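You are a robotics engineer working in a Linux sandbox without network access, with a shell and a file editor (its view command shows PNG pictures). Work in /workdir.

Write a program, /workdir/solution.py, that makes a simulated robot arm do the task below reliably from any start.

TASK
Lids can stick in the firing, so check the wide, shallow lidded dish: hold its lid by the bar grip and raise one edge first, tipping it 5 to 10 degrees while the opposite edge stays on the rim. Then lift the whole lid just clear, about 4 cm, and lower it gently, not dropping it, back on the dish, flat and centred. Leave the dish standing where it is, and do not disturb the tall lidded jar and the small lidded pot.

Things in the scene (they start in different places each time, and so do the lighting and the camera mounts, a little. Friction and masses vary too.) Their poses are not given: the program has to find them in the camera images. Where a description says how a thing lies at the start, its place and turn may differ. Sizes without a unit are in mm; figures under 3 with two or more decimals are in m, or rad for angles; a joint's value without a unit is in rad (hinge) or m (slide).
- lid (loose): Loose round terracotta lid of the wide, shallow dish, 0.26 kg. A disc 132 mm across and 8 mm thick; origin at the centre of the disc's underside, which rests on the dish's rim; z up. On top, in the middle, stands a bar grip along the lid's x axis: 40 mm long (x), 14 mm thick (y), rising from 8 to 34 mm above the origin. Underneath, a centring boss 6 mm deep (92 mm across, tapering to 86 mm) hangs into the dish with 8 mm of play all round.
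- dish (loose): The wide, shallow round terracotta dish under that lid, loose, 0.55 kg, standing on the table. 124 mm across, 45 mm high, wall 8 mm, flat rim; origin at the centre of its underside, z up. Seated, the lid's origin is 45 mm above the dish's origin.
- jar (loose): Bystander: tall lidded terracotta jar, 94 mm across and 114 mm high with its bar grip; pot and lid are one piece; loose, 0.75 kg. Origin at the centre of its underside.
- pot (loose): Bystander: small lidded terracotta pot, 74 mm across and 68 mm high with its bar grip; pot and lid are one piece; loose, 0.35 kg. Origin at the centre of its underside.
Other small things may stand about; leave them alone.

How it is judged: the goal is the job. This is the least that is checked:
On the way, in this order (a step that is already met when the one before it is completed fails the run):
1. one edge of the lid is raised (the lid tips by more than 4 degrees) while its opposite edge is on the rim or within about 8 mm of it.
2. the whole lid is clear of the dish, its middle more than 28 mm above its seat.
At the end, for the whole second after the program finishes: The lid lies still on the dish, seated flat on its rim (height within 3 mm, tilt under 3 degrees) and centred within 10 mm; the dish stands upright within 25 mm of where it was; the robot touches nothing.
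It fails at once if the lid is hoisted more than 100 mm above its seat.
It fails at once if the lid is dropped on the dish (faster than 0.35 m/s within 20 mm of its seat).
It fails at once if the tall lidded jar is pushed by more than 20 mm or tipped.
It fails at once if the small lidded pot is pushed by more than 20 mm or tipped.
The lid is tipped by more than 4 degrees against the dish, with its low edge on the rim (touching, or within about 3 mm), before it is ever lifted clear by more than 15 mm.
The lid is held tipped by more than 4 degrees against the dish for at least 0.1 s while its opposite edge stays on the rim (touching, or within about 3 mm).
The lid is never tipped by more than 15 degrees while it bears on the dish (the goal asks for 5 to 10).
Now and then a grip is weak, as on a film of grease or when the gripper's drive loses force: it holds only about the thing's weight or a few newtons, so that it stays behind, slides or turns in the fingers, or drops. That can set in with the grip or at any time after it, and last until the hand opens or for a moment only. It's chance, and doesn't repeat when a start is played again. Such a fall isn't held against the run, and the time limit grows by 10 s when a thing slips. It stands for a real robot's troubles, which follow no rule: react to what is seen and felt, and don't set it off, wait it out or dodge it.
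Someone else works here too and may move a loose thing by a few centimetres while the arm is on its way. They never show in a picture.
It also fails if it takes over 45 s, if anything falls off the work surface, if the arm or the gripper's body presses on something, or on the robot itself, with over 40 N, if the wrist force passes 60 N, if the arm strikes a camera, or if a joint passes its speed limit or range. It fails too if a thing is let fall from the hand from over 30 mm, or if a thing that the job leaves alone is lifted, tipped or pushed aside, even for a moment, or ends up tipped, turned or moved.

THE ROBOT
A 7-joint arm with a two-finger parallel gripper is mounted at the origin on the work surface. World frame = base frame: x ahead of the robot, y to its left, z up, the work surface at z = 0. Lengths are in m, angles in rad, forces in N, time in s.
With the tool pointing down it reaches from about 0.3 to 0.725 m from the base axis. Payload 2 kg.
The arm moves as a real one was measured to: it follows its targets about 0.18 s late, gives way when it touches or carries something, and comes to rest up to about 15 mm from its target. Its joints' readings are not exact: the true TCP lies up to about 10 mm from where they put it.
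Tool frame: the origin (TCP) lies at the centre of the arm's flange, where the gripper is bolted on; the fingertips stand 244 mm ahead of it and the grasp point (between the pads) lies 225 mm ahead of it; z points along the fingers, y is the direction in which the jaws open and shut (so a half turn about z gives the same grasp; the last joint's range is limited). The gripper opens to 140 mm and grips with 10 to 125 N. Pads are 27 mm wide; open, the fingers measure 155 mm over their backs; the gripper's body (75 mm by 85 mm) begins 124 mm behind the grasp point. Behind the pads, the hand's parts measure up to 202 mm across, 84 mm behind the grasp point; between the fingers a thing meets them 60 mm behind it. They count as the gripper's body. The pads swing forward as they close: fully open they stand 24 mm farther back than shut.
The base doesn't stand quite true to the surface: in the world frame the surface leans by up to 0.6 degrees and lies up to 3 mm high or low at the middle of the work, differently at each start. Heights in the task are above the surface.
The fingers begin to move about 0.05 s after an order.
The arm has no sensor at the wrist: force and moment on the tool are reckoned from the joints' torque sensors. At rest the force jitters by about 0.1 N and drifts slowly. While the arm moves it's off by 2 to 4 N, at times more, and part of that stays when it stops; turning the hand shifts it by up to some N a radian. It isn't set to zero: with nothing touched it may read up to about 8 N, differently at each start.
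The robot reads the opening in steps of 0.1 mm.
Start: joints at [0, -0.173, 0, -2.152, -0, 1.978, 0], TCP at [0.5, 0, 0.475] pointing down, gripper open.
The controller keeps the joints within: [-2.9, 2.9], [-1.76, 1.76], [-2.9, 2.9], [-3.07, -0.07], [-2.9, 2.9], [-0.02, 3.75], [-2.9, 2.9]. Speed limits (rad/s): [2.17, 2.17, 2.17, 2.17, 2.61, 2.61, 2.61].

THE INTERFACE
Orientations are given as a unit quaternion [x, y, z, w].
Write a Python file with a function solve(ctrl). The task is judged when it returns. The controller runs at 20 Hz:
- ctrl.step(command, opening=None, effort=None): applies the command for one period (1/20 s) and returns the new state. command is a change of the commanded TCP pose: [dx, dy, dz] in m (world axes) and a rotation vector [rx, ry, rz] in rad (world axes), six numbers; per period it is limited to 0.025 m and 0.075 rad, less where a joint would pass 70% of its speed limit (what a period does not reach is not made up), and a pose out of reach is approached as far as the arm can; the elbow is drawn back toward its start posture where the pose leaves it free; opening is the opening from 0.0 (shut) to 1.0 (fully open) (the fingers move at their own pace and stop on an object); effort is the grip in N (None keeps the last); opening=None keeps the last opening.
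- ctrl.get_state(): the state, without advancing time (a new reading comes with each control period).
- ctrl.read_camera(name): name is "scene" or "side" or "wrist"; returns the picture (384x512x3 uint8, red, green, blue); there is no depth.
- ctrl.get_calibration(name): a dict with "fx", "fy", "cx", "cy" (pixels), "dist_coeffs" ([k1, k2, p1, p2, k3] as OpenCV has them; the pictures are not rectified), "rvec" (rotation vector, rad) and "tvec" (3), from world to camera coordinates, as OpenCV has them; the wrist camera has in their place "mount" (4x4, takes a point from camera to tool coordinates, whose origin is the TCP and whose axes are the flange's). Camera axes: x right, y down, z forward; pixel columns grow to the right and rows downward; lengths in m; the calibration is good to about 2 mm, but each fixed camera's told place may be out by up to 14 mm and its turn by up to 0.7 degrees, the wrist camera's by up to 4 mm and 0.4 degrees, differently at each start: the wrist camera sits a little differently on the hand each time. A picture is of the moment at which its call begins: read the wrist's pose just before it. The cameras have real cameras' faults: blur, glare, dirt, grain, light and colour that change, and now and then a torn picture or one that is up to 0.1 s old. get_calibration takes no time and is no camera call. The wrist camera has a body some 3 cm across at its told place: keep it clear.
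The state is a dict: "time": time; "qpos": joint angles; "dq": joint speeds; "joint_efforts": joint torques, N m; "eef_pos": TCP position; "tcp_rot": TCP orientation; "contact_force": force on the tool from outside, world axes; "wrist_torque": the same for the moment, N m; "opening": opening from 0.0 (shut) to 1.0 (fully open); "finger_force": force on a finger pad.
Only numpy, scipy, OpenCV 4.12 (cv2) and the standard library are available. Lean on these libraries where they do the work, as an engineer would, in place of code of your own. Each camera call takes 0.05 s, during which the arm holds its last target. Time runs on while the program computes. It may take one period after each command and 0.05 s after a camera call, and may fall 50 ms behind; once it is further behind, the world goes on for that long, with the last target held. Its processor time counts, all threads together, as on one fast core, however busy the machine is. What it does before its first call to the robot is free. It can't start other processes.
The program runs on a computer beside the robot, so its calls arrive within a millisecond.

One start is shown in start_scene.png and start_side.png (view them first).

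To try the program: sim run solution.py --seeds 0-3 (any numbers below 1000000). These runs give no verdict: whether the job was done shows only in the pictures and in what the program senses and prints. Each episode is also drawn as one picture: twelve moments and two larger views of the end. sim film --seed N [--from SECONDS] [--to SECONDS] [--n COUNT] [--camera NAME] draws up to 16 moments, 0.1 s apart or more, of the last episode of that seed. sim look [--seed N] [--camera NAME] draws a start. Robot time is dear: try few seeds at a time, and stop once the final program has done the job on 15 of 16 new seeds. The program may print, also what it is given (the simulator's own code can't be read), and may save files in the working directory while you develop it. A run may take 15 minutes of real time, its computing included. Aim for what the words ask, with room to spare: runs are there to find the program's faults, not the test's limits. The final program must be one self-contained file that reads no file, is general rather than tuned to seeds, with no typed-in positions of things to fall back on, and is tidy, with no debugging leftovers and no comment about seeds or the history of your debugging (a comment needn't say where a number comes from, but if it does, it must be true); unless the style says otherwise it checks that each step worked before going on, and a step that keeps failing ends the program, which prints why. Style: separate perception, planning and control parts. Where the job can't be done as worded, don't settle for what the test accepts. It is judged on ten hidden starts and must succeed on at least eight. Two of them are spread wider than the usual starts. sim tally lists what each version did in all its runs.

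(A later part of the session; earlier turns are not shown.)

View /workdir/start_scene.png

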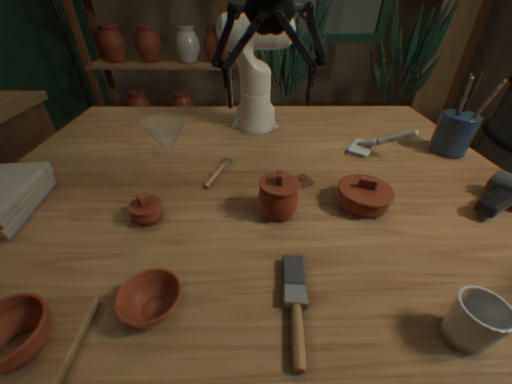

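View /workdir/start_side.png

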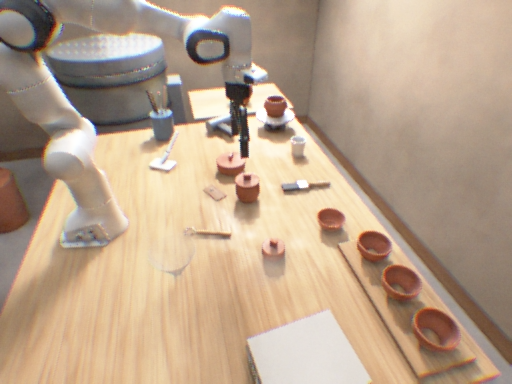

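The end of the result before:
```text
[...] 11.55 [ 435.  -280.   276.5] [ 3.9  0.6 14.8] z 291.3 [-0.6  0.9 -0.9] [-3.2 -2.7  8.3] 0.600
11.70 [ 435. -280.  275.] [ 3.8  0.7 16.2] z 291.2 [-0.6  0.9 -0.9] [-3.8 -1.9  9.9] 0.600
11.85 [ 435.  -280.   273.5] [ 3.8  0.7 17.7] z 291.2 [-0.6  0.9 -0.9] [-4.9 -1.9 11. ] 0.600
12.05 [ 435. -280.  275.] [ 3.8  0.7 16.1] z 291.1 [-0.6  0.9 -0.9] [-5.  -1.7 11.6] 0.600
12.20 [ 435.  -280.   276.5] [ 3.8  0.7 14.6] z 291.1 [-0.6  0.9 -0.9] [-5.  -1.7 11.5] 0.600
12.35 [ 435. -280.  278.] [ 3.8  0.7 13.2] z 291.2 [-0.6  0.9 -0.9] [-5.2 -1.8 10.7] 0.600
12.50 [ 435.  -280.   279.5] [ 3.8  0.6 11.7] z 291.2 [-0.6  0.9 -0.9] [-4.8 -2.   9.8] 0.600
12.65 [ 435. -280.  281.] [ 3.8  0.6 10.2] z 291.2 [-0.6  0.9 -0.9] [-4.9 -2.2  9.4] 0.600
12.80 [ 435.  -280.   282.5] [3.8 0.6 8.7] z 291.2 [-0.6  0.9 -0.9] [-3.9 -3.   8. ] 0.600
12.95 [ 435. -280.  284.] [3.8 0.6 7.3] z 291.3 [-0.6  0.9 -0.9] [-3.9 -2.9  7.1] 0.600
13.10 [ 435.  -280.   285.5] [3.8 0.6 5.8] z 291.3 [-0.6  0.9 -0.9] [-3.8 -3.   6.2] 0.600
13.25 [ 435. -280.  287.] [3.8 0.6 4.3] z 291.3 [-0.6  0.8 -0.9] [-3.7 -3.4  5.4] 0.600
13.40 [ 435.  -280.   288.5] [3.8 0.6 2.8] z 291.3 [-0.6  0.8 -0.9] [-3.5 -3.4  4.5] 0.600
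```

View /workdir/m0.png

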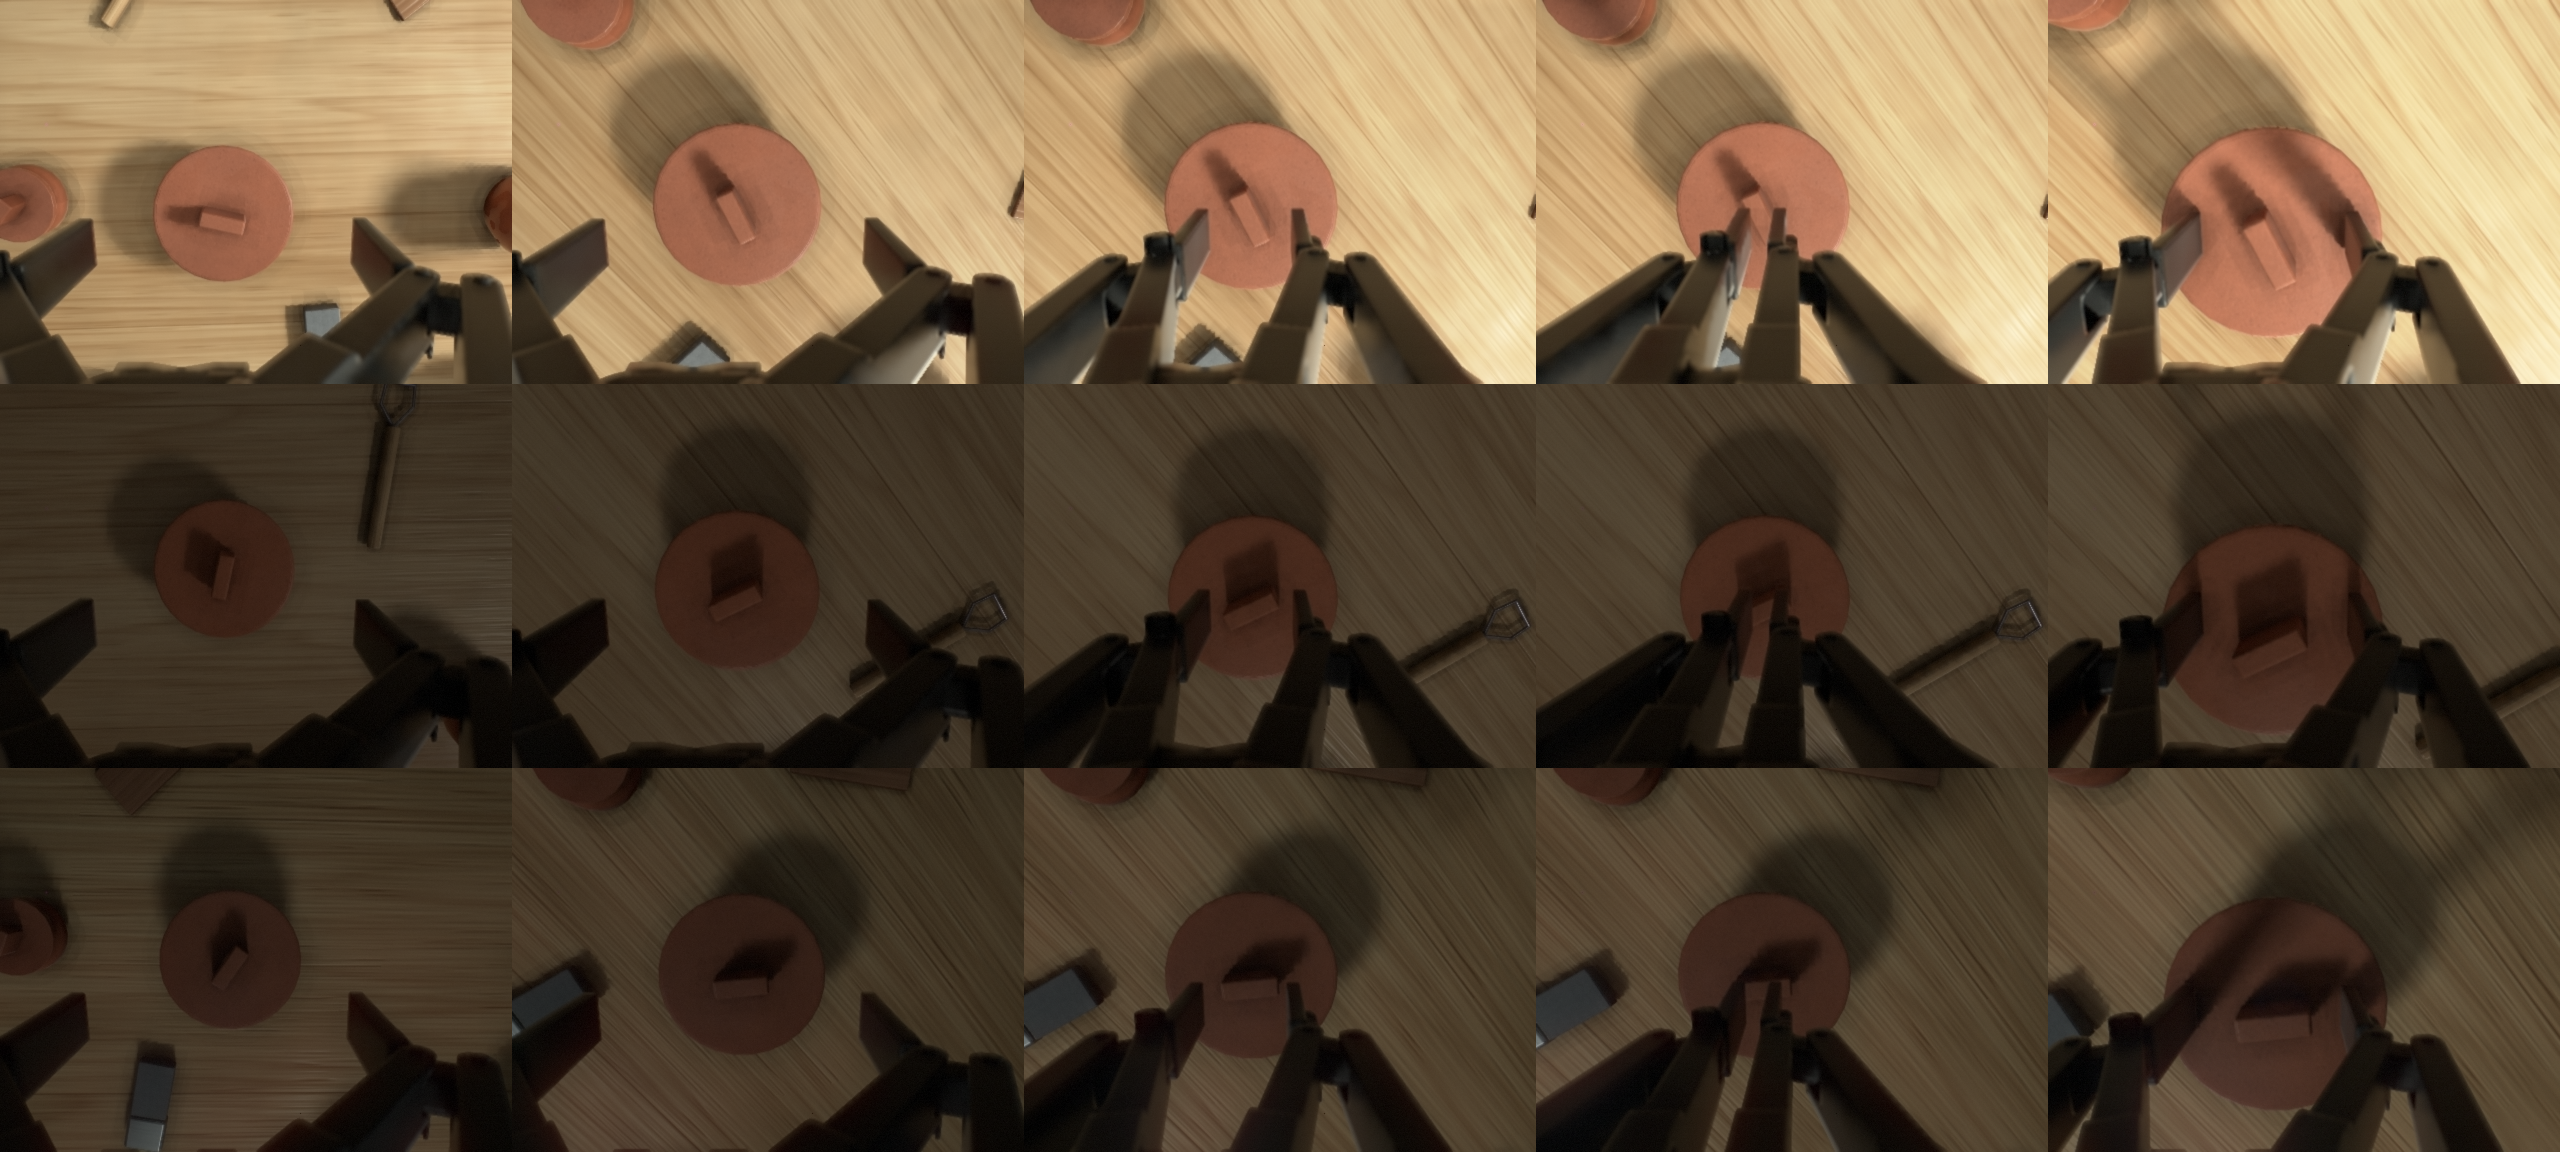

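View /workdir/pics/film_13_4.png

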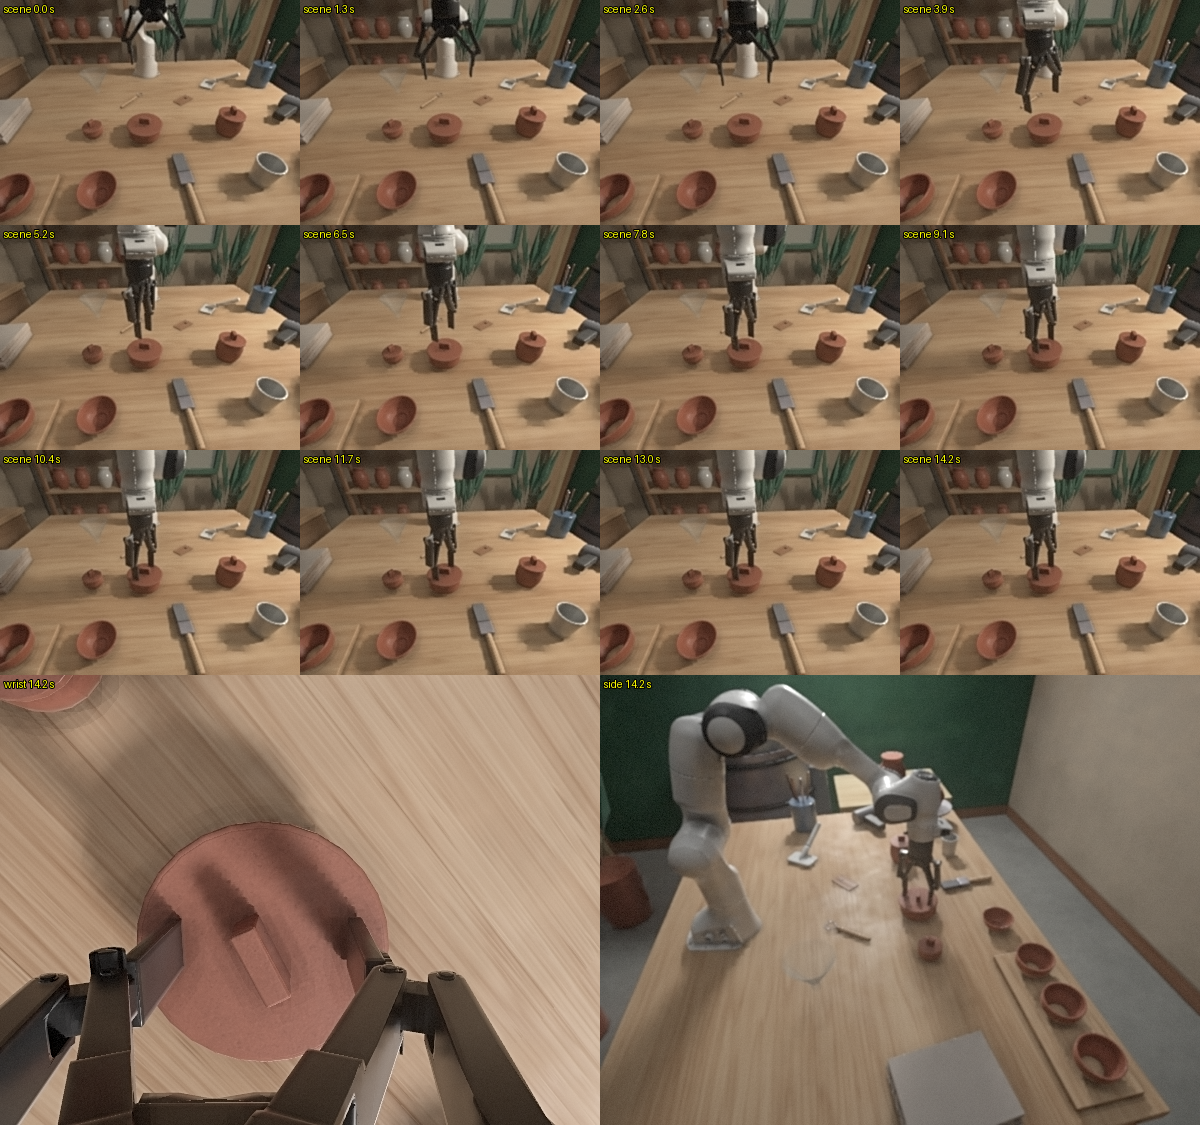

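```bash
cd /workdir; cat > kin.py <<'E'
import numpy as np
from scipy.spatial.transform import Rotation
DH=((0,.333,0),(0,0,-np.pi/2),(0,.316,np.pi/2),(.0825,0,np.pi/2),(-.0825,.384,-np.pi/2),(0,0,np.pi/2),(.088,.107,np.pi/2))
def fk(q):
    T=np.eye(4);Z=[];O=[]
    for (a,d,al),t in zip(DH,q):
        ca,sa,c,s=np.cos(al),np.sin(al),np.cos(t),np.sin(t)
        T=T@np.array([[c,-s,0,a],[s*ca,c*ca,-sa,-d*sa],[s*sa,c*sa,ca,d*ca],[0,0,0,1]])
        Z.append(T[:3,2]);O.append(T[:3,3])
    Z=np.array(Z);O=np.array(O)
    return T,np.vstack([np.cross(Z,T[:3,3]-O).T,Z.T])
E
cat > t4.py <<'E'
import pickle,glob
from kin import *
np.set_printoptions(precision=1,suppress=True,linewidth=200,formatter={'float':lambda x:'%6.1f'%x})
for k,f in enumerate(sorted(glob.glob('data/p1_*.pkl'))):
    d=pickle.load(open(f,'rb'));print(f)
    L=d['log']
    for i,(p,q,s) in enumerate(L):
        T,J=fk(s['qpos'])
        if i==50: print('fk err',(T[:3,3]-s['eef_pos'])*1e3)
        if i%(5 if i<90 else 14)==0 and i<200:
            er=(Rotation.from_quat(q)*Rotation.from_quat(s['tcp_rot']).inv()).as_rotvec()
            e=np.linalg.pinv(J)@np.r_[p-s['eef_pos'],er]
            print('%.2f'%s['time'],'err mrad',e*1e3,'dq',s['dq']*1e3)
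E
python3 t4.py
```

```text
data/p1_1799213565286.pkl
0.10 err mrad [  -0.1    1.3   -0.1   -0.8   -0.0    0.7   -0.2] dq [  -0.7   -2.1   -1.9   -0.3   -0.5    1.7    1.2]
0.35 err mrad [  -2.7   22.3   -3.6   11.5   -0.7    9.7   -6.0] dq [  -0.6   10.4   -0.3   -0.3    0.7    0.5    2.7]
0.60 err mrad [  -6.7   52.2   -9.1   35.7   -1.8   18.0  -17.5] dq [ -13.6  117.4  -18.7   39.3   -0.7   78.8   -0.1]
0.85 err mrad [  -7.5   64.5  -10.7   49.8   -1.9   15.7  -32.0] dq [ -28.4  213.2  -27.9  125.3    1.0   85.9   -0.7]
1.10 err mrad [  -7.8   63.7  -10.0   53.3   -0.7   11.9  -40.4] dq [ -34.6  229.6  -23.4  156.9   -1.3   68.9  -44.2]
1.35 err mrad [  -7.4   53.8   -7.6   48.7    0.9    7.8  -39.4] dq [ -30.9  200.3  -14.9  150.0   -0.1   45.2  -46.6]
1.60 err mrad [  -6.0   34.2   -4.8   34.5    1.8    3.9  -35.3] dq [ -22.3  127.6   -2.1  105.4   -0.8   16.3  -27.1]
1.85 err mrad [  -4.6   16.3   -3.0   19.1    1.8    2.6  -31.9] dq [  -0.4   23.9   -2.1   26.1   -0.5    1.1   -5.0]
2.10 err mrad [  -4.6   15.3   -2.9   16.5    1.8    2.6  -31.7] dq [   0.4   -0.0   -2.0    3.7    0.3   -0.4   -1.1]
2.45 err mrad [  -4.8   16.9   -2.5   15.6    1.8    4.8  -46.5] dq [  -1.0    1.2    0.4   -1.0   -0.8    0.5  -19.6]
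fk err [  -0.0   -0.0   -0.0]
2.70 err mrad [  -8.0   28.5   -1.0    9.0    1.9   23.7 -141.6] dq [ -10.5   44.8    1.2    1.3   -0.2   45.2 -459.1]
2.95 err mrad [ -11.6   32.5    2.7    0.2    2.0   36.8 -211.5] dq [ -25.1  122.6    2.7    0.4    0.5  116.2 -878.0]
3.20 err mrad [ -14.7   27.7    7.0   -6.1    0.9   39.7 -225.0] dq [ -55.7  141.7   38.6    1.6    0.2  136.9 -1014.5]
3.45 err mrad [ -14.3   18.5    7.8   -8.9   -1.1   34.5 -179.0] dq [ -55.6  115.7   42.5   -1.3    0.7  110.1 -850.1]
3.70 err mrad [  -7.5    4.6    3.3   -9.0   -1.6   21.7  -77.4] dq [ -25.6   49.3   15.8   -0.8   -1.2   46.0 -375.7]
3.95 err mrad [  -4.4    0.8    0.7   -8.9   -1.1   17.8  -35.9] dq [   1.5    0.3    2.5   -1.9   -2.7   -0.4  -51.0]
4.20 err mrad [  -4.0    0.8    0.3   -9.0   -0.9   17.6  -30.2] dq [  -0.8    1.3   -1.0    1.2   -0.5   -0.5   -8.3]
4.55 err mrad [  -4.0    9.1    0.2  -17.5   -1.0   33.9  -29.3] dq [   1.5   11.9    0.2    0.4    0.7   18.9   -1.3]
5.20 err mrad [  -4.1   -4.6    0.4  -19.6   -1.1   23.2  -29.1] dq [  -0.1   -0.1    0.5   -1.7   -0.1    0.8   -0.2]
5.95 err mrad [  -4.1   -4.6    0.4  -19.6   -1.1   23.1  -28.9] dq [  -0.0    1.3    0.7   -1.1    0.1   -0.4   -0.9]
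6.70 err mrad [  -4.4   13.9    0.7  -30.8   -1.3   52.0  -28.7] dq [   0.4  104.1    1.5  -59.4    0.4  156.6   -0.7]
7.40 err mrad [  -4.9   -5.4    1.2  -20.9   -1.7   24.1  -28.3] dq [   0.9    1.5    0.1   -2.2   -0.2    1.8   -1.7]
8.15 err mrad [  -4.9    0.6    1.2  -22.0   -1.7   30.2  -28.3] dq [  -0.4    9.9    0.3  -10.1    0.9   21.9    0.6]
8.85 err mrad [  -5.0    0.7    1.3  -21.3   -1.9   29.8  -28.1] dq [  -0.4   15.9    0.8   -8.9   -0.9   20.4   -0.2]
9.55 err mrad [  -5.1    0.9    1.4  -21.1   -2.0   29.8  -27.9] dq [   0.5   15.2   -0.5   -7.5    3.9   23.2   -1.1]
10.25 err mrad [  -5.2    3.6    1.5  -21.8   -2.1   33.0  -27.8] dq [  -0.2   -0.4    0.9    0.6   -0.1   -0.8   -1.3]
data/p1_1799213565412.pkl
0.10 err mrad [  -0.7    0.3   -0.9   -2.0   -0.2    0.8   -1.4] dq [  -0.5    1.4    3.1    0.5    0.9   -0.2   -0.7]
0.35 err mrad [ -18.3  -11.9  -25.1  -25.4   -5.3   12.0  -45.7] dq [ -33.5   -0.9  -58.7   -0.2    0.5    0.9   -0.1]
0.60 err mrad [ -33.1  -25.9  -45.8  -54.7  -16.5   33.4  -95.7] dq [-175.5   -0.1 -206.7  -60.9  -20.2    4.4 -322.5]
0.85 err mrad [ -37.2  -18.5  -51.6  -50.2  -20.6   43.0 -111.1] dq [-246.9    0.1 -258.5  -93.6  -47.8  101.1 -461.9]
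1.10 err mrad [ -35.0   11.4  -50.4  -21.4  -17.8   40.4 -111.5] dq [-267.6   58.2 -241.9  -23.8  -25.3  105.3 -491.9]
1.35 err mrad [ -26.5   32.8  -39.0    8.9  -11.1   27.7  -95.2] dq [-248.7  123.5 -165.7   -0.9    1.3  128.5 -422.8]
1.60 err mrad [ -11.6   33.6  -19.0   28.4   -2.5    8.8  -61.2] dq [-181.8  107.9  -42.6   45.6    1.3   58.9 -244.8]
1.85 err mrad [  -0.3   18.2   -3.6   18.5    0.1    4.0  -31.4] dq [ -30.2   25.9    9.8   27.1    0.9    1.2  -36.5]
2.10 err mrad [  -1.4   17.0   -4.6   16.0    1.3    4.0  -30.3] dq [ -61.7    0.6   73.6    1.4    0.2   -1.5   -0.4]
2.45 err mrad [  -1.1   18.0   -5.9   13.8    3.3    6.7  -46.4] dq [ -40.1    0.4   36.6   -2.6    0.5   -2.1  -22.0]
fk err [  -0.0    0.0   -0.0]
2.70 err mrad [   1.2   20.1  -11.4   -5.7    4.5   29.4 -142.6] dq [ -50.0   42.5   41.1   -0.8   -0.1   38.8 -463.5]
2.95 err mrad [   1.5   11.7  -13.4  -34.8    6.6   52.1 -214.0] dq [ -47.5   97.6   22.3  -37.2   -0.1  121.5 -887.4]
3.20 err mrad [  -0.1    5.2  -11.7  -42.9    9.6   57.0 -229.6] dq [ -49.2   71.7   17.7 -112.4    1.0  176.4 -1031.6]
3.45 err mrad [  -1.6    2.9   -8.6  -35.7   12.9   49.1 -185.3] dq [ -54.0   52.9   29.0  -96.7    0.7  145.3 -862.7]
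3.70 err mrad [  -2.2   -1.9   -4.9  -23.0   15.2   31.7  -83.9] dq [ -55.7   23.4   42.5  -39.5   -0.3   63.0 -381.6]
3.95 err mrad [  -2.3   -3.2   -3.8  -19.3   16.1   26.0  -42.1] dq [ -51.4    0.7   52.7   -1.3    0.8    3.3  -51.8]
4.20 err mrad [  -2.6   -3.2   -4.0  -19.3   16.6   25.8  -36.8] dq [ -47.7   -2.2   46.7   -0.2   -1.1   -1.3   -6.6]
4.55 err mrad [  -4.1   14.5   -5.8  -18.1   19.7   41.1  -40.7] dq [ -34.8   17.1   29.9   -8.1    1.1   40.4  -12.0]
5.20 err mrad [  -3.2   -1.4   -3.3  -15.5   21.4   23.7  -37.9] dq [ -33.4   -0.2   36.1    1.2   -0.3   -0.6    2.1]
5.95 err mrad [  -3.2   -1.4   -3.3  -15.5   21.5   23.7  -38.0] dq [ -26.9    0.7   26.4    1.3   -0.3   -0.5    0.9]
6.70 err mrad [  -4.3   20.3   -2.4  -28.1   25.6   56.5  -40.1] dq [ -23.1  116.4   21.5  -64.8   -0.3  174.6   -0.7]
7.40 err mrad [  -6.0   -2.6   -0.1  -18.0   27.3   25.7  -41.4] dq [ -15.9    1.4   16.2    0.5    0.0    3.3   -1.2]
8.15 err mrad [  -6.0    4.2   -0.1  -19.3   26.7   32.4  -40.9] dq [ -10.5   13.5   12.7   -9.7   -1.0   23.5    0.9]
8.85 err mrad [  -6.5    4.1    0.6  -18.7   26.6   31.9  -40.8] dq [  -9.6   16.9    8.9   -7.7   -0.7   24.1    1.5]
9.55 err mrad [  -7.0    4.4    1.2  -18.4   26.4   31.9  -40.6] dq [  -6.3   20.7    7.7   -5.8   -1.3   25.1    2.0]
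10.25 err mrad [  -7.5    4.6    1.8  -18.2   26.1   31.9  -40.5] dq [  -6.6   19.3    5.9   -6.2   -0.0   24.4    0.4]
data/p1_1799213565537.pkl
0.10 err mrad [   0.4    1.3    0.6   -0.8    0.1    0.7    1.0] dq [  -1.5   -0.0    0.6    0.4   -0.2    0.6    0.6]
0.35 err mrad [  12.9   21.1   17.7   10.2    3.8    9.8   32.0] dq [   5.8    9.4   53.5   -0.5   -0.6   -0.3    0.4]
0.60 err mrad [  23.3   52.9   32.0   36.7    8.9   17.9   65.3] dq [ 116.8  124.3  138.5   46.9   -1.5   77.3  224.8]
0.85 err mrad [  25.7   73.3   33.4   60.0    6.9   13.7   75.1] dq [ 165.3  249.9  153.2  167.9   -1.7   80.5  309.6]
1.10 err mrad [  25.4   81.1   28.8   74.1   -3.0    7.2   74.9] dq [ 178.6  304.2  121.9  246.6   -0.7   54.0  306.1]
1.35 err mrad [  22.0   74.0   19.0   74.4  -15.5    1.0   64.9] dq [ 168.9  294.4   67.2  267.0    1.3   14.8  245.4]
1.60 err mrad [  13.5   47.0    6.7   52.3  -21.8   -2.1   43.8] dq [ 123.9  200.9   -0.7  198.1   -0.9    0.7  136.6]
1.85 err mrad [   5.2   18.2   -1.0   24.3  -21.2   -3.2   25.9] dq [  14.1   45.0    1.5   49.8   -2.1    1.5   17.2]
2.10 err mrad [   5.4   15.7   -0.7   19.5  -20.7   -3.3   24.7] dq [  25.0   -1.0  -30.2    7.5   -1.2   -2.0   -1.9]
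2.45 err mrad [   4.3   15.9    0.2   17.0  -19.1   -0.9    8.3] dq [  20.2   -0.6  -18.0   -0.4    0.2    0.4    0.7]
fk err [  -0.0    0.0   -0.0]
2.70 err mrad [  -4.3   17.7    5.0   -2.9  -18.0   22.1 -117.5] dq [  18.7   31.6   -1.1    1.0  -16.9    3.0 -346.9]
2.95 err mrad [ -11.3    8.9    9.2  -33.9  -17.6   47.0 -198.3] dq [  -0.4   89.5   -2.0  -23.2   -9.5  104.6 -847.7]
3.20 err mrad [ -14.8    0.2   11.1  -45.8  -17.7   51.9 -214.6] dq [   0.8   64.5   -0.9 -109.7  -11.2  166.8 -994.4]
3.45 err mrad [ -13.9   -2.6    8.4  -39.7  -16.8   44.3 -171.5] dq [  -0.9   39.4   -0.2 -100.3   -5.2  137.1 -834.1]
3.70 err mrad [  -6.9   -6.2    1.4  -27.0  -15.0   29.0  -72.6] dq [  -0.1   14.0   -8.3  -44.7    1.0   58.8 -373.3]
3.95 err mrad [  -2.5   -6.9   -0.6  -23.1  -13.7   24.2  -30.2] dq [  -0.6   -0.2  -11.0    0.6    1.1    4.7  -62.0]
4.20 err mrad [  -0.8   -6.9   -0.0  -23.2  -13.2   24.0  -22.9] dq [   9.7    1.0  -17.3    0.6    2.0    1.1  -14.2]
4.55 err mrad [   2.2    4.0    1.7  -27.2  -13.4   38.4  -16.5] dq [  29.2    6.2  -19.3  -19.2   -0.3   35.2   -0.6]
5.20 err mrad [  -0.3   -5.6    0.2  -20.8  -10.0   23.1  -17.1] dq [  23.9    0.2  -25.5   -0.7   -0.7    1.4   -1.5]
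5.95 err mrad [  -1.2   -5.8    0.7  -20.9   -6.5   23.0  -19.5] dq [  17.2    1.5  -19.3   -0.5   -0.1   -0.4    0.2]
6.70 err mrad [  -1.1   13.3    0.6  -31.4   -7.0   51.5  -19.2] dq [  15.6  101.3  -15.4  -59.9    1.2  156.5   -1.3]
7.40 err mrad [  -1.7   -6.0    1.1  -21.5   -6.0   23.7  -19.9] dq [  11.6    0.5  -10.8   -0.7    0.7    4.3    0.2]
8.15 err mrad [  -2.2   -0.0    1.5  -22.6   -4.2   29.8  -21.1] dq [   9.4   11.3   -6.5  -11.4   -0.4   22.4    1.6]
8.85 err mrad [  -2.5    0.0    1.9  -21.9   -3.2   29.4  -21.7] dq [   5.8   16.0   -6.4   -5.8   -0.0   20.6   -0.2]
9.55 err mrad [  -2.9    0.3    2.2  -21.7   -2.5   29.4  -22.2] dq [   4.9   16.5   -7.6   -4.0    0.9   21.3   -0.3]
10.25 err mrad [  -3.1    0.5    2.4  -21.5   -2.1   29.5  -22.5] dq [   5.1   16.2   -2.0   -2.1   -0.1   19.1   -0.2]
```

```bash
cd /workdir; cat > t5.py <<'E'
import pickle,glob
from kin import *
np.set_printoptions(linewidth=200,formatter={'float':lambda x:'%6.2f'%x})
Kq=np.array([40,30,50,25,35,25,10.]);Kx=np.array([400,400,400,15,15,15.])
Dq=np.array([4,6,5,5,3,2,1.]);Dx=np.array([37,37,37,2,2,2.])
for k,f in enumerate(sorted(glob.glob('data/p1_*.pkl'))):
    d=pickle.load(open(f,'rb'));print(f)
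    L=d['log']
    for i,(p,q,s) in enumerate(L):
        T,J=fk(s['qpos'])
        if i%(6 if i<90 else 14)==0 and 0<i<200:
            p,q=L[i-1][:2]
            er=(Rotation.from_quat(q)*Rotation.from_quat(s['tcp_rot']).inv()).as_rotvec()
            e=np.linalg.pinv(J)@np.r_[p-s['eef_pos'],er]
            K=J.T@np.diag(Kx)@J+np.diag(Kq);D=J.T@np.diag(Dx)@J+np.diag(Dq)
            print('%.2f'%s['time'],'tau',K@e-D@s['dq'],'dq',s['dq']*10)
E
python3 t5.py
```

```text
data/p1_1799213565286.pkl
0.40 tau [ -0.74   1.50  -0.82   0.11  -0.11   0.41  -0.07] dq [ -0.00   0.22  -0.01  -0.00   0.00   0.00   0.02]
0.70 tau [ -1.01   1.58  -1.19   0.80  -0.29   0.52  -0.40] dq [ -0.23   1.65  -0.26   0.82   0.01   0.87  -0.00]
1.00 tau [ -0.90   1.14  -1.10   0.88  -0.34   0.50  -0.70] dq [ -0.30   2.31  -0.27   1.49  -0.01   0.77  -0.31]
1.30 tau [ -0.80   0.87  -0.94   0.91  -0.25   0.46  -0.70] dq [ -0.34   2.10  -0.18   1.54  -0.00   0.51  -0.47]
1.60 tau [ -0.75   0.49  -0.82   0.91  -0.18   0.42  -0.67] dq [ -0.22   1.28  -0.02   1.05  -0.01   0.16  -0.27]
1.90 tau [ -0.73   0.63  -0.69   0.80  -0.17   0.33  -0.67] dq [ -0.01   0.09  -0.00   0.17   0.00   0.01  -0.01]
2.20 tau [ -0.73   0.79  -0.69   0.77  -0.16   0.32  -0.66] dq [ -0.01  -0.00   0.01  -0.01  -0.01  -0.00  -0.01]
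2.60 tau [ -0.67   1.52  -0.56   0.23  -0.23   0.46  -0.93] dq [ -0.04   0.14  -0.00   0.00   0.01   0.08  -2.51]
2.90 tau [ -0.51   1.68  -0.19  -0.63  -0.23   0.51  -1.23] dq [ -0.22   1.11   0.00  -0.00   0.00   1.08  -8.15]
3.20 tau [ -0.42   1.08  -0.09  -0.92  -0.28   0.51  -1.28] dq [ -0.56   1.42   0.39   0.02   0.00   1.37 -10.14]
3.50 tau [ -0.46   0.62  -0.10  -0.83  -0.34   0.51  -1.06] dq [ -0.52   1.05   0.41  -0.00  -0.01   1.00  -7.79]
3.80 tau [ -0.30   0.39  -0.04  -0.59  -0.30   0.45  -0.71] dq [ -0.06   0.16   0.04  -0.01   0.00   0.17  -1.74]
4.10 tau [ -0.28   0.60  -0.09  -0.69  -0.30   0.43  -0.69] dq [ -0.01   0.00  -0.01   0.01   0.01   0.01  -0.18]
4.50 tau [ -0.32   1.20  -0.14  -1.16  -0.30   0.49  -0.68] dq [  0.01   0.04   0.01  -0.03   0.01   0.06  -0.01]
5.20 tau [ -0.31   0.65  -0.12  -1.37  -0.30   0.44  -0.68] dq [ -0.00  -0.00   0.00  -0.02  -0.00   0.01  -0.00]
5.95 tau [ -0.31   0.62  -0.13  -1.35  -0.30   0.45  -0.67] dq [ -0.00   0.01   0.01  -0.01   0.00  -0.00  -0.01]
6.70 tau [ -0.34   1.23  -0.13  -1.88  -0.32   0.55  -0.67] dq [  0.00   1.04   0.01  -0.59   0.00   1.57  -0.01]
7.40 tau [ -0.36   0.55  -0.10  -1.41  -0.34   0.45  -0.66] dq [  0.01   0.01   0.00  -0.02  -0.00   0.02  -0.02]
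8.15 tau [ -0.33   1.24  -0.08  -1.79  -0.35   0.45  -0.67] dq [ -0.00   0.10   0.00  -0.10   0.01   0.22   0.01]
8.85 tau [ -0.35   1.06  -0.10  -1.66  -0.35   0.47  -0.66] dq [ -0.00   0.16   0.01  -0.09  -0.01   0.20  -0.00]
9.55 tau [ -0.35   1.11  -0.08  -1.70  -0.38   0.45  -0.66] dq [  0.01   0.15  -0.01  -0.07   0.04   0.23  -0.01]
10.25 tau [ -0.36   1.90  -0.09  -2.20  -0.36   0.49  -0.66] dq [ -0.00  -0.00   0.01   0.01  -0.00  -0.01  -0.01]
data/p1_1799213565412.pkl
0.40 tau [ -2.47   0.41  -2.83  -1.94  -0.70  -0.10  -0.77] dq [ -0.61  -0.02  -0.89  -0.02   0.01  -0.01  -0.43]
0.70 tau [ -1.73  -0.33  -2.21  -2.21  -1.03   0.41  -0.91] dq [ -2.15   0.01  -2.40  -0.87  -0.39   0.63  -3.99]
1.00 tau [ -1.22   0.85  -1.90  -1.91  -1.04   0.42  -0.93] dq [ -2.62   0.14  -2.54  -0.68  -0.39   1.08  -4.91]
1.30 tau [ -0.59   1.01  -1.46  -0.65  -0.97   0.45  -0.89] dq [ -2.56   1.19  -1.87  -0.02   0.00   1.29  -4.46]
1.60 tau [  0.20   0.52  -0.75   1.15  -0.44   0.46  -0.75] dq [ -1.82   1.08  -0.43   0.46   0.01   0.59  -2.45]
1.90 tau [  0.22   0.65  -0.25   0.84  -0.23   0.39  -0.65] dq [ -0.36   0.14   0.33   0.16  -0.00  -0.01  -0.16]
2.20 tau [ -0.15   0.86  -0.99   0.76  -0.18   0.35  -0.65] dq [ -0.70   0.01   0.73   0.01   0.01  -0.01   0.01]
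2.60 tau [ -0.01   1.40  -0.83  -0.07  -0.13   0.45  -0.92] dq [ -0.53   0.15   0.44   0.02   0.00   0.09  -2.53]
2.90 tau [ -0.03   1.49  -0.95  -2.26  -0.02   0.49  -1.21] dq [ -0.50   0.94   0.23  -0.12  -0.01   0.99  -8.22]
3.20 tau [ -0.06   0.87  -0.84  -1.90   0.14   0.59  -1.25] dq [ -0.49   0.72   0.18  -1.12   0.01   1.76 -10.32]
3.50 tau [ -0.12   0.60  -0.79  -1.49   0.37   0.63  -1.03] dq [ -0.54   0.50   0.32  -0.88  -0.01   1.31  -7.92]
3.80 tau [ -0.10   0.47  -0.68  -1.28   0.51   0.54  -0.67] dq [ -0.53   0.06   0.48  -0.16   0.00   0.23  -1.79]
4.10 tau [ -0.23   0.62  -0.77  -1.46   0.53   0.51  -0.65] dq [ -0.46   0.01   0.49  -0.00   0.01   0.00  -0.16]
4.50 tau [ -0.37   1.34  -0.74  -1.78   0.58   0.54  -0.66] dq [ -0.29   0.04   0.27  -0.04   0.02   0.15  -0.07]
5.20 tau [ -0.31   0.61  -0.67  -1.19   0.75   0.51  -0.65] dq [ -0.33  -0.00   0.36   0.01  -0.00  -0.01   0.02]
5.95 tau [ -0.29   0.61  -0.57  -1.19   0.75   0.51  -0.66] dq [ -0.27   0.01   0.26   0.01  -0.00  -0.00   0.01]
6.70 tau [ -0.39   1.22  -0.52  -1.78   0.91   0.63  -0.65] dq [ -0.23   1.16   0.21  -0.65  -0.00   1.75  -0.01]
7.40 tau [ -0.50   0.59  -0.39  -1.36   0.98   0.51  -0.65] dq [ -0.16   0.01   0.16   0.00   0.00   0.03  -0.01]
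8.15 tau [ -0.55   1.16  -0.39  -1.66   0.95   0.53  -0.65] dq [ -0.11   0.14   0.13  -0.10  -0.01   0.23   0.01]
8.85 tau [ -0.54   1.05  -0.31  -1.59   0.94   0.53  -0.65] dq [ -0.10   0.17   0.09  -0.08  -0.01   0.24   0.01]
9.55 tau [ -0.60   1.01  -0.30  -1.57   0.93   0.54  -0.64] dq [ -0.06   0.21   0.08  -0.06  -0.01   0.25   0.02]
10.25 tau [ -0.60   1.05  -0.24  -1.58   0.91   0.53  -0.64] dq [ -0.07   0.19   0.06  -0.06  -0.00   0.24   0.00]
data/p1_1799213565537.pkl
0.40 tau [  1.95   1.40   2.11   0.08   0.48   0.41   0.46] dq [  0.28   0.25   0.70   0.01  -0.00  -0.01   0.46]
0.70 tau [  1.48   1.57   1.85   0.77   0.72   0.51   0.57] dq [  1.45   1.82   1.52   1.03  -0.01   0.87   2.73]
1.00 tau [  1.17   1.30   1.60   0.86   0.42   0.48   0.58] dq [  1.74   2.89   1.38   2.24   0.01   0.66   3.14]
1.30 tau [  0.75   0.98   1.14   0.97  -0.29   0.47   0.55] dq [  1.74   3.00   0.79   2.69  -0.00   0.22   2.63]
1.60 tau [  0.24   0.40   0.50   0.96  -0.83   0.36   0.46] dq [  1.24   2.01  -0.01   1.98  -0.01   0.01   1.37]
1.90 tau [  0.20   0.44  -0.10   0.88  -0.89   0.17   0.41] dq [  0.01   0.22   0.01   0.32   0.02  -0.01   0.07]
2.20 tau [  0.31   0.77   0.35   0.77  -0.81   0.11   0.39] dq [  0.34  -0.01  -0.38   0.01   0.00   0.00   0.01]
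2.60 tau [  0.45   1.41   0.58  -0.01  -1.04   0.23  -0.83] dq [  0.23   0.09  -0.09   0.00  -0.14   0.00  -0.47]
2.90 tau [ -0.10   1.60   0.44  -2.11  -1.04   0.45  -1.20] dq [ -0.01   0.89  -0.02  -0.01  -0.10   0.83  -7.78]
3.20 tau [ -0.54   0.86   0.29  -1.92  -1.06   0.48  -1.25] dq [  0.01   0.65  -0.01  -1.10  -0.11   1.67  -9.94]
3.50 tau [ -0.87   0.61  -0.16  -1.57  -1.03   0.48  -1.04] dq [  0.01   0.37  -0.01  -0.93  -0.04   1.27  -7.66]
3.80 tau [ -0.37   0.52  -0.19  -1.41  -0.92   0.43  -0.68] dq [ -0.01  -0.01  -0.10  -0.19   0.00   0.21  -1.81]
4.10 tau [  0.20   0.56   0.25  -1.57  -0.87   0.42  -0.66] dq [  0.00   0.02  -0.10  -0.01  -0.00   0.02  -0.22]
4.50 tau [  0.38   1.29   0.52  -2.01  -0.80   0.43  -0.62] dq [  0.21  -0.01  -0.18  -0.07   0.01   0.14   0.01]
5.20 tau [  0.17   0.60   0.38  -1.44  -0.64   0.42  -0.51] dq [  0.24   0.00  -0.26  -0.01  -0.01   0.01  -0.02]
5.95 tau [  0.16   0.55   0.38  -1.41  -0.49   0.43  -0.54] dq [  0.17   0.02  -0.19  -0.01  -0.00  -0.00   0.00]
6.70 tau [  0.13   1.26   0.31  -1.93  -0.51   0.52  -0.54] dq [  0.16   1.01  -0.15  -0.60   0.01   1.57  -0.01]
7.40 tau [  0.14   0.57   0.33  -1.49  -0.49   0.41  -0.55] dq [  0.12   0.01  -0.11  -0.01   0.01   0.04   0.00]
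8.15 tau [  0.09   1.18   0.29  -1.79  -0.41   0.43  -0.56] dq [  0.09   0.11  -0.07  -0.11  -0.00   0.22   0.02]
8.85 tau [  0.14   1.07   0.36  -1.75  -0.37   0.44  -0.57] dq [  0.06   0.16  -0.06  -0.06  -0.00   0.21  -0.00]
9.55 tau [  0.15   1.10   0.41  -1.77  -0.34   0.43  -0.58] dq [  0.05   0.16  -0.08  -0.04   0.01   0.21  -0.00]
10.25 tau [  0.06   1.13   0.31  -1.79  -0.32   0.43  -0.57] dq [  0.05   0.16  -0.02  -0.02  -0.00   0.19  -0.00]
```

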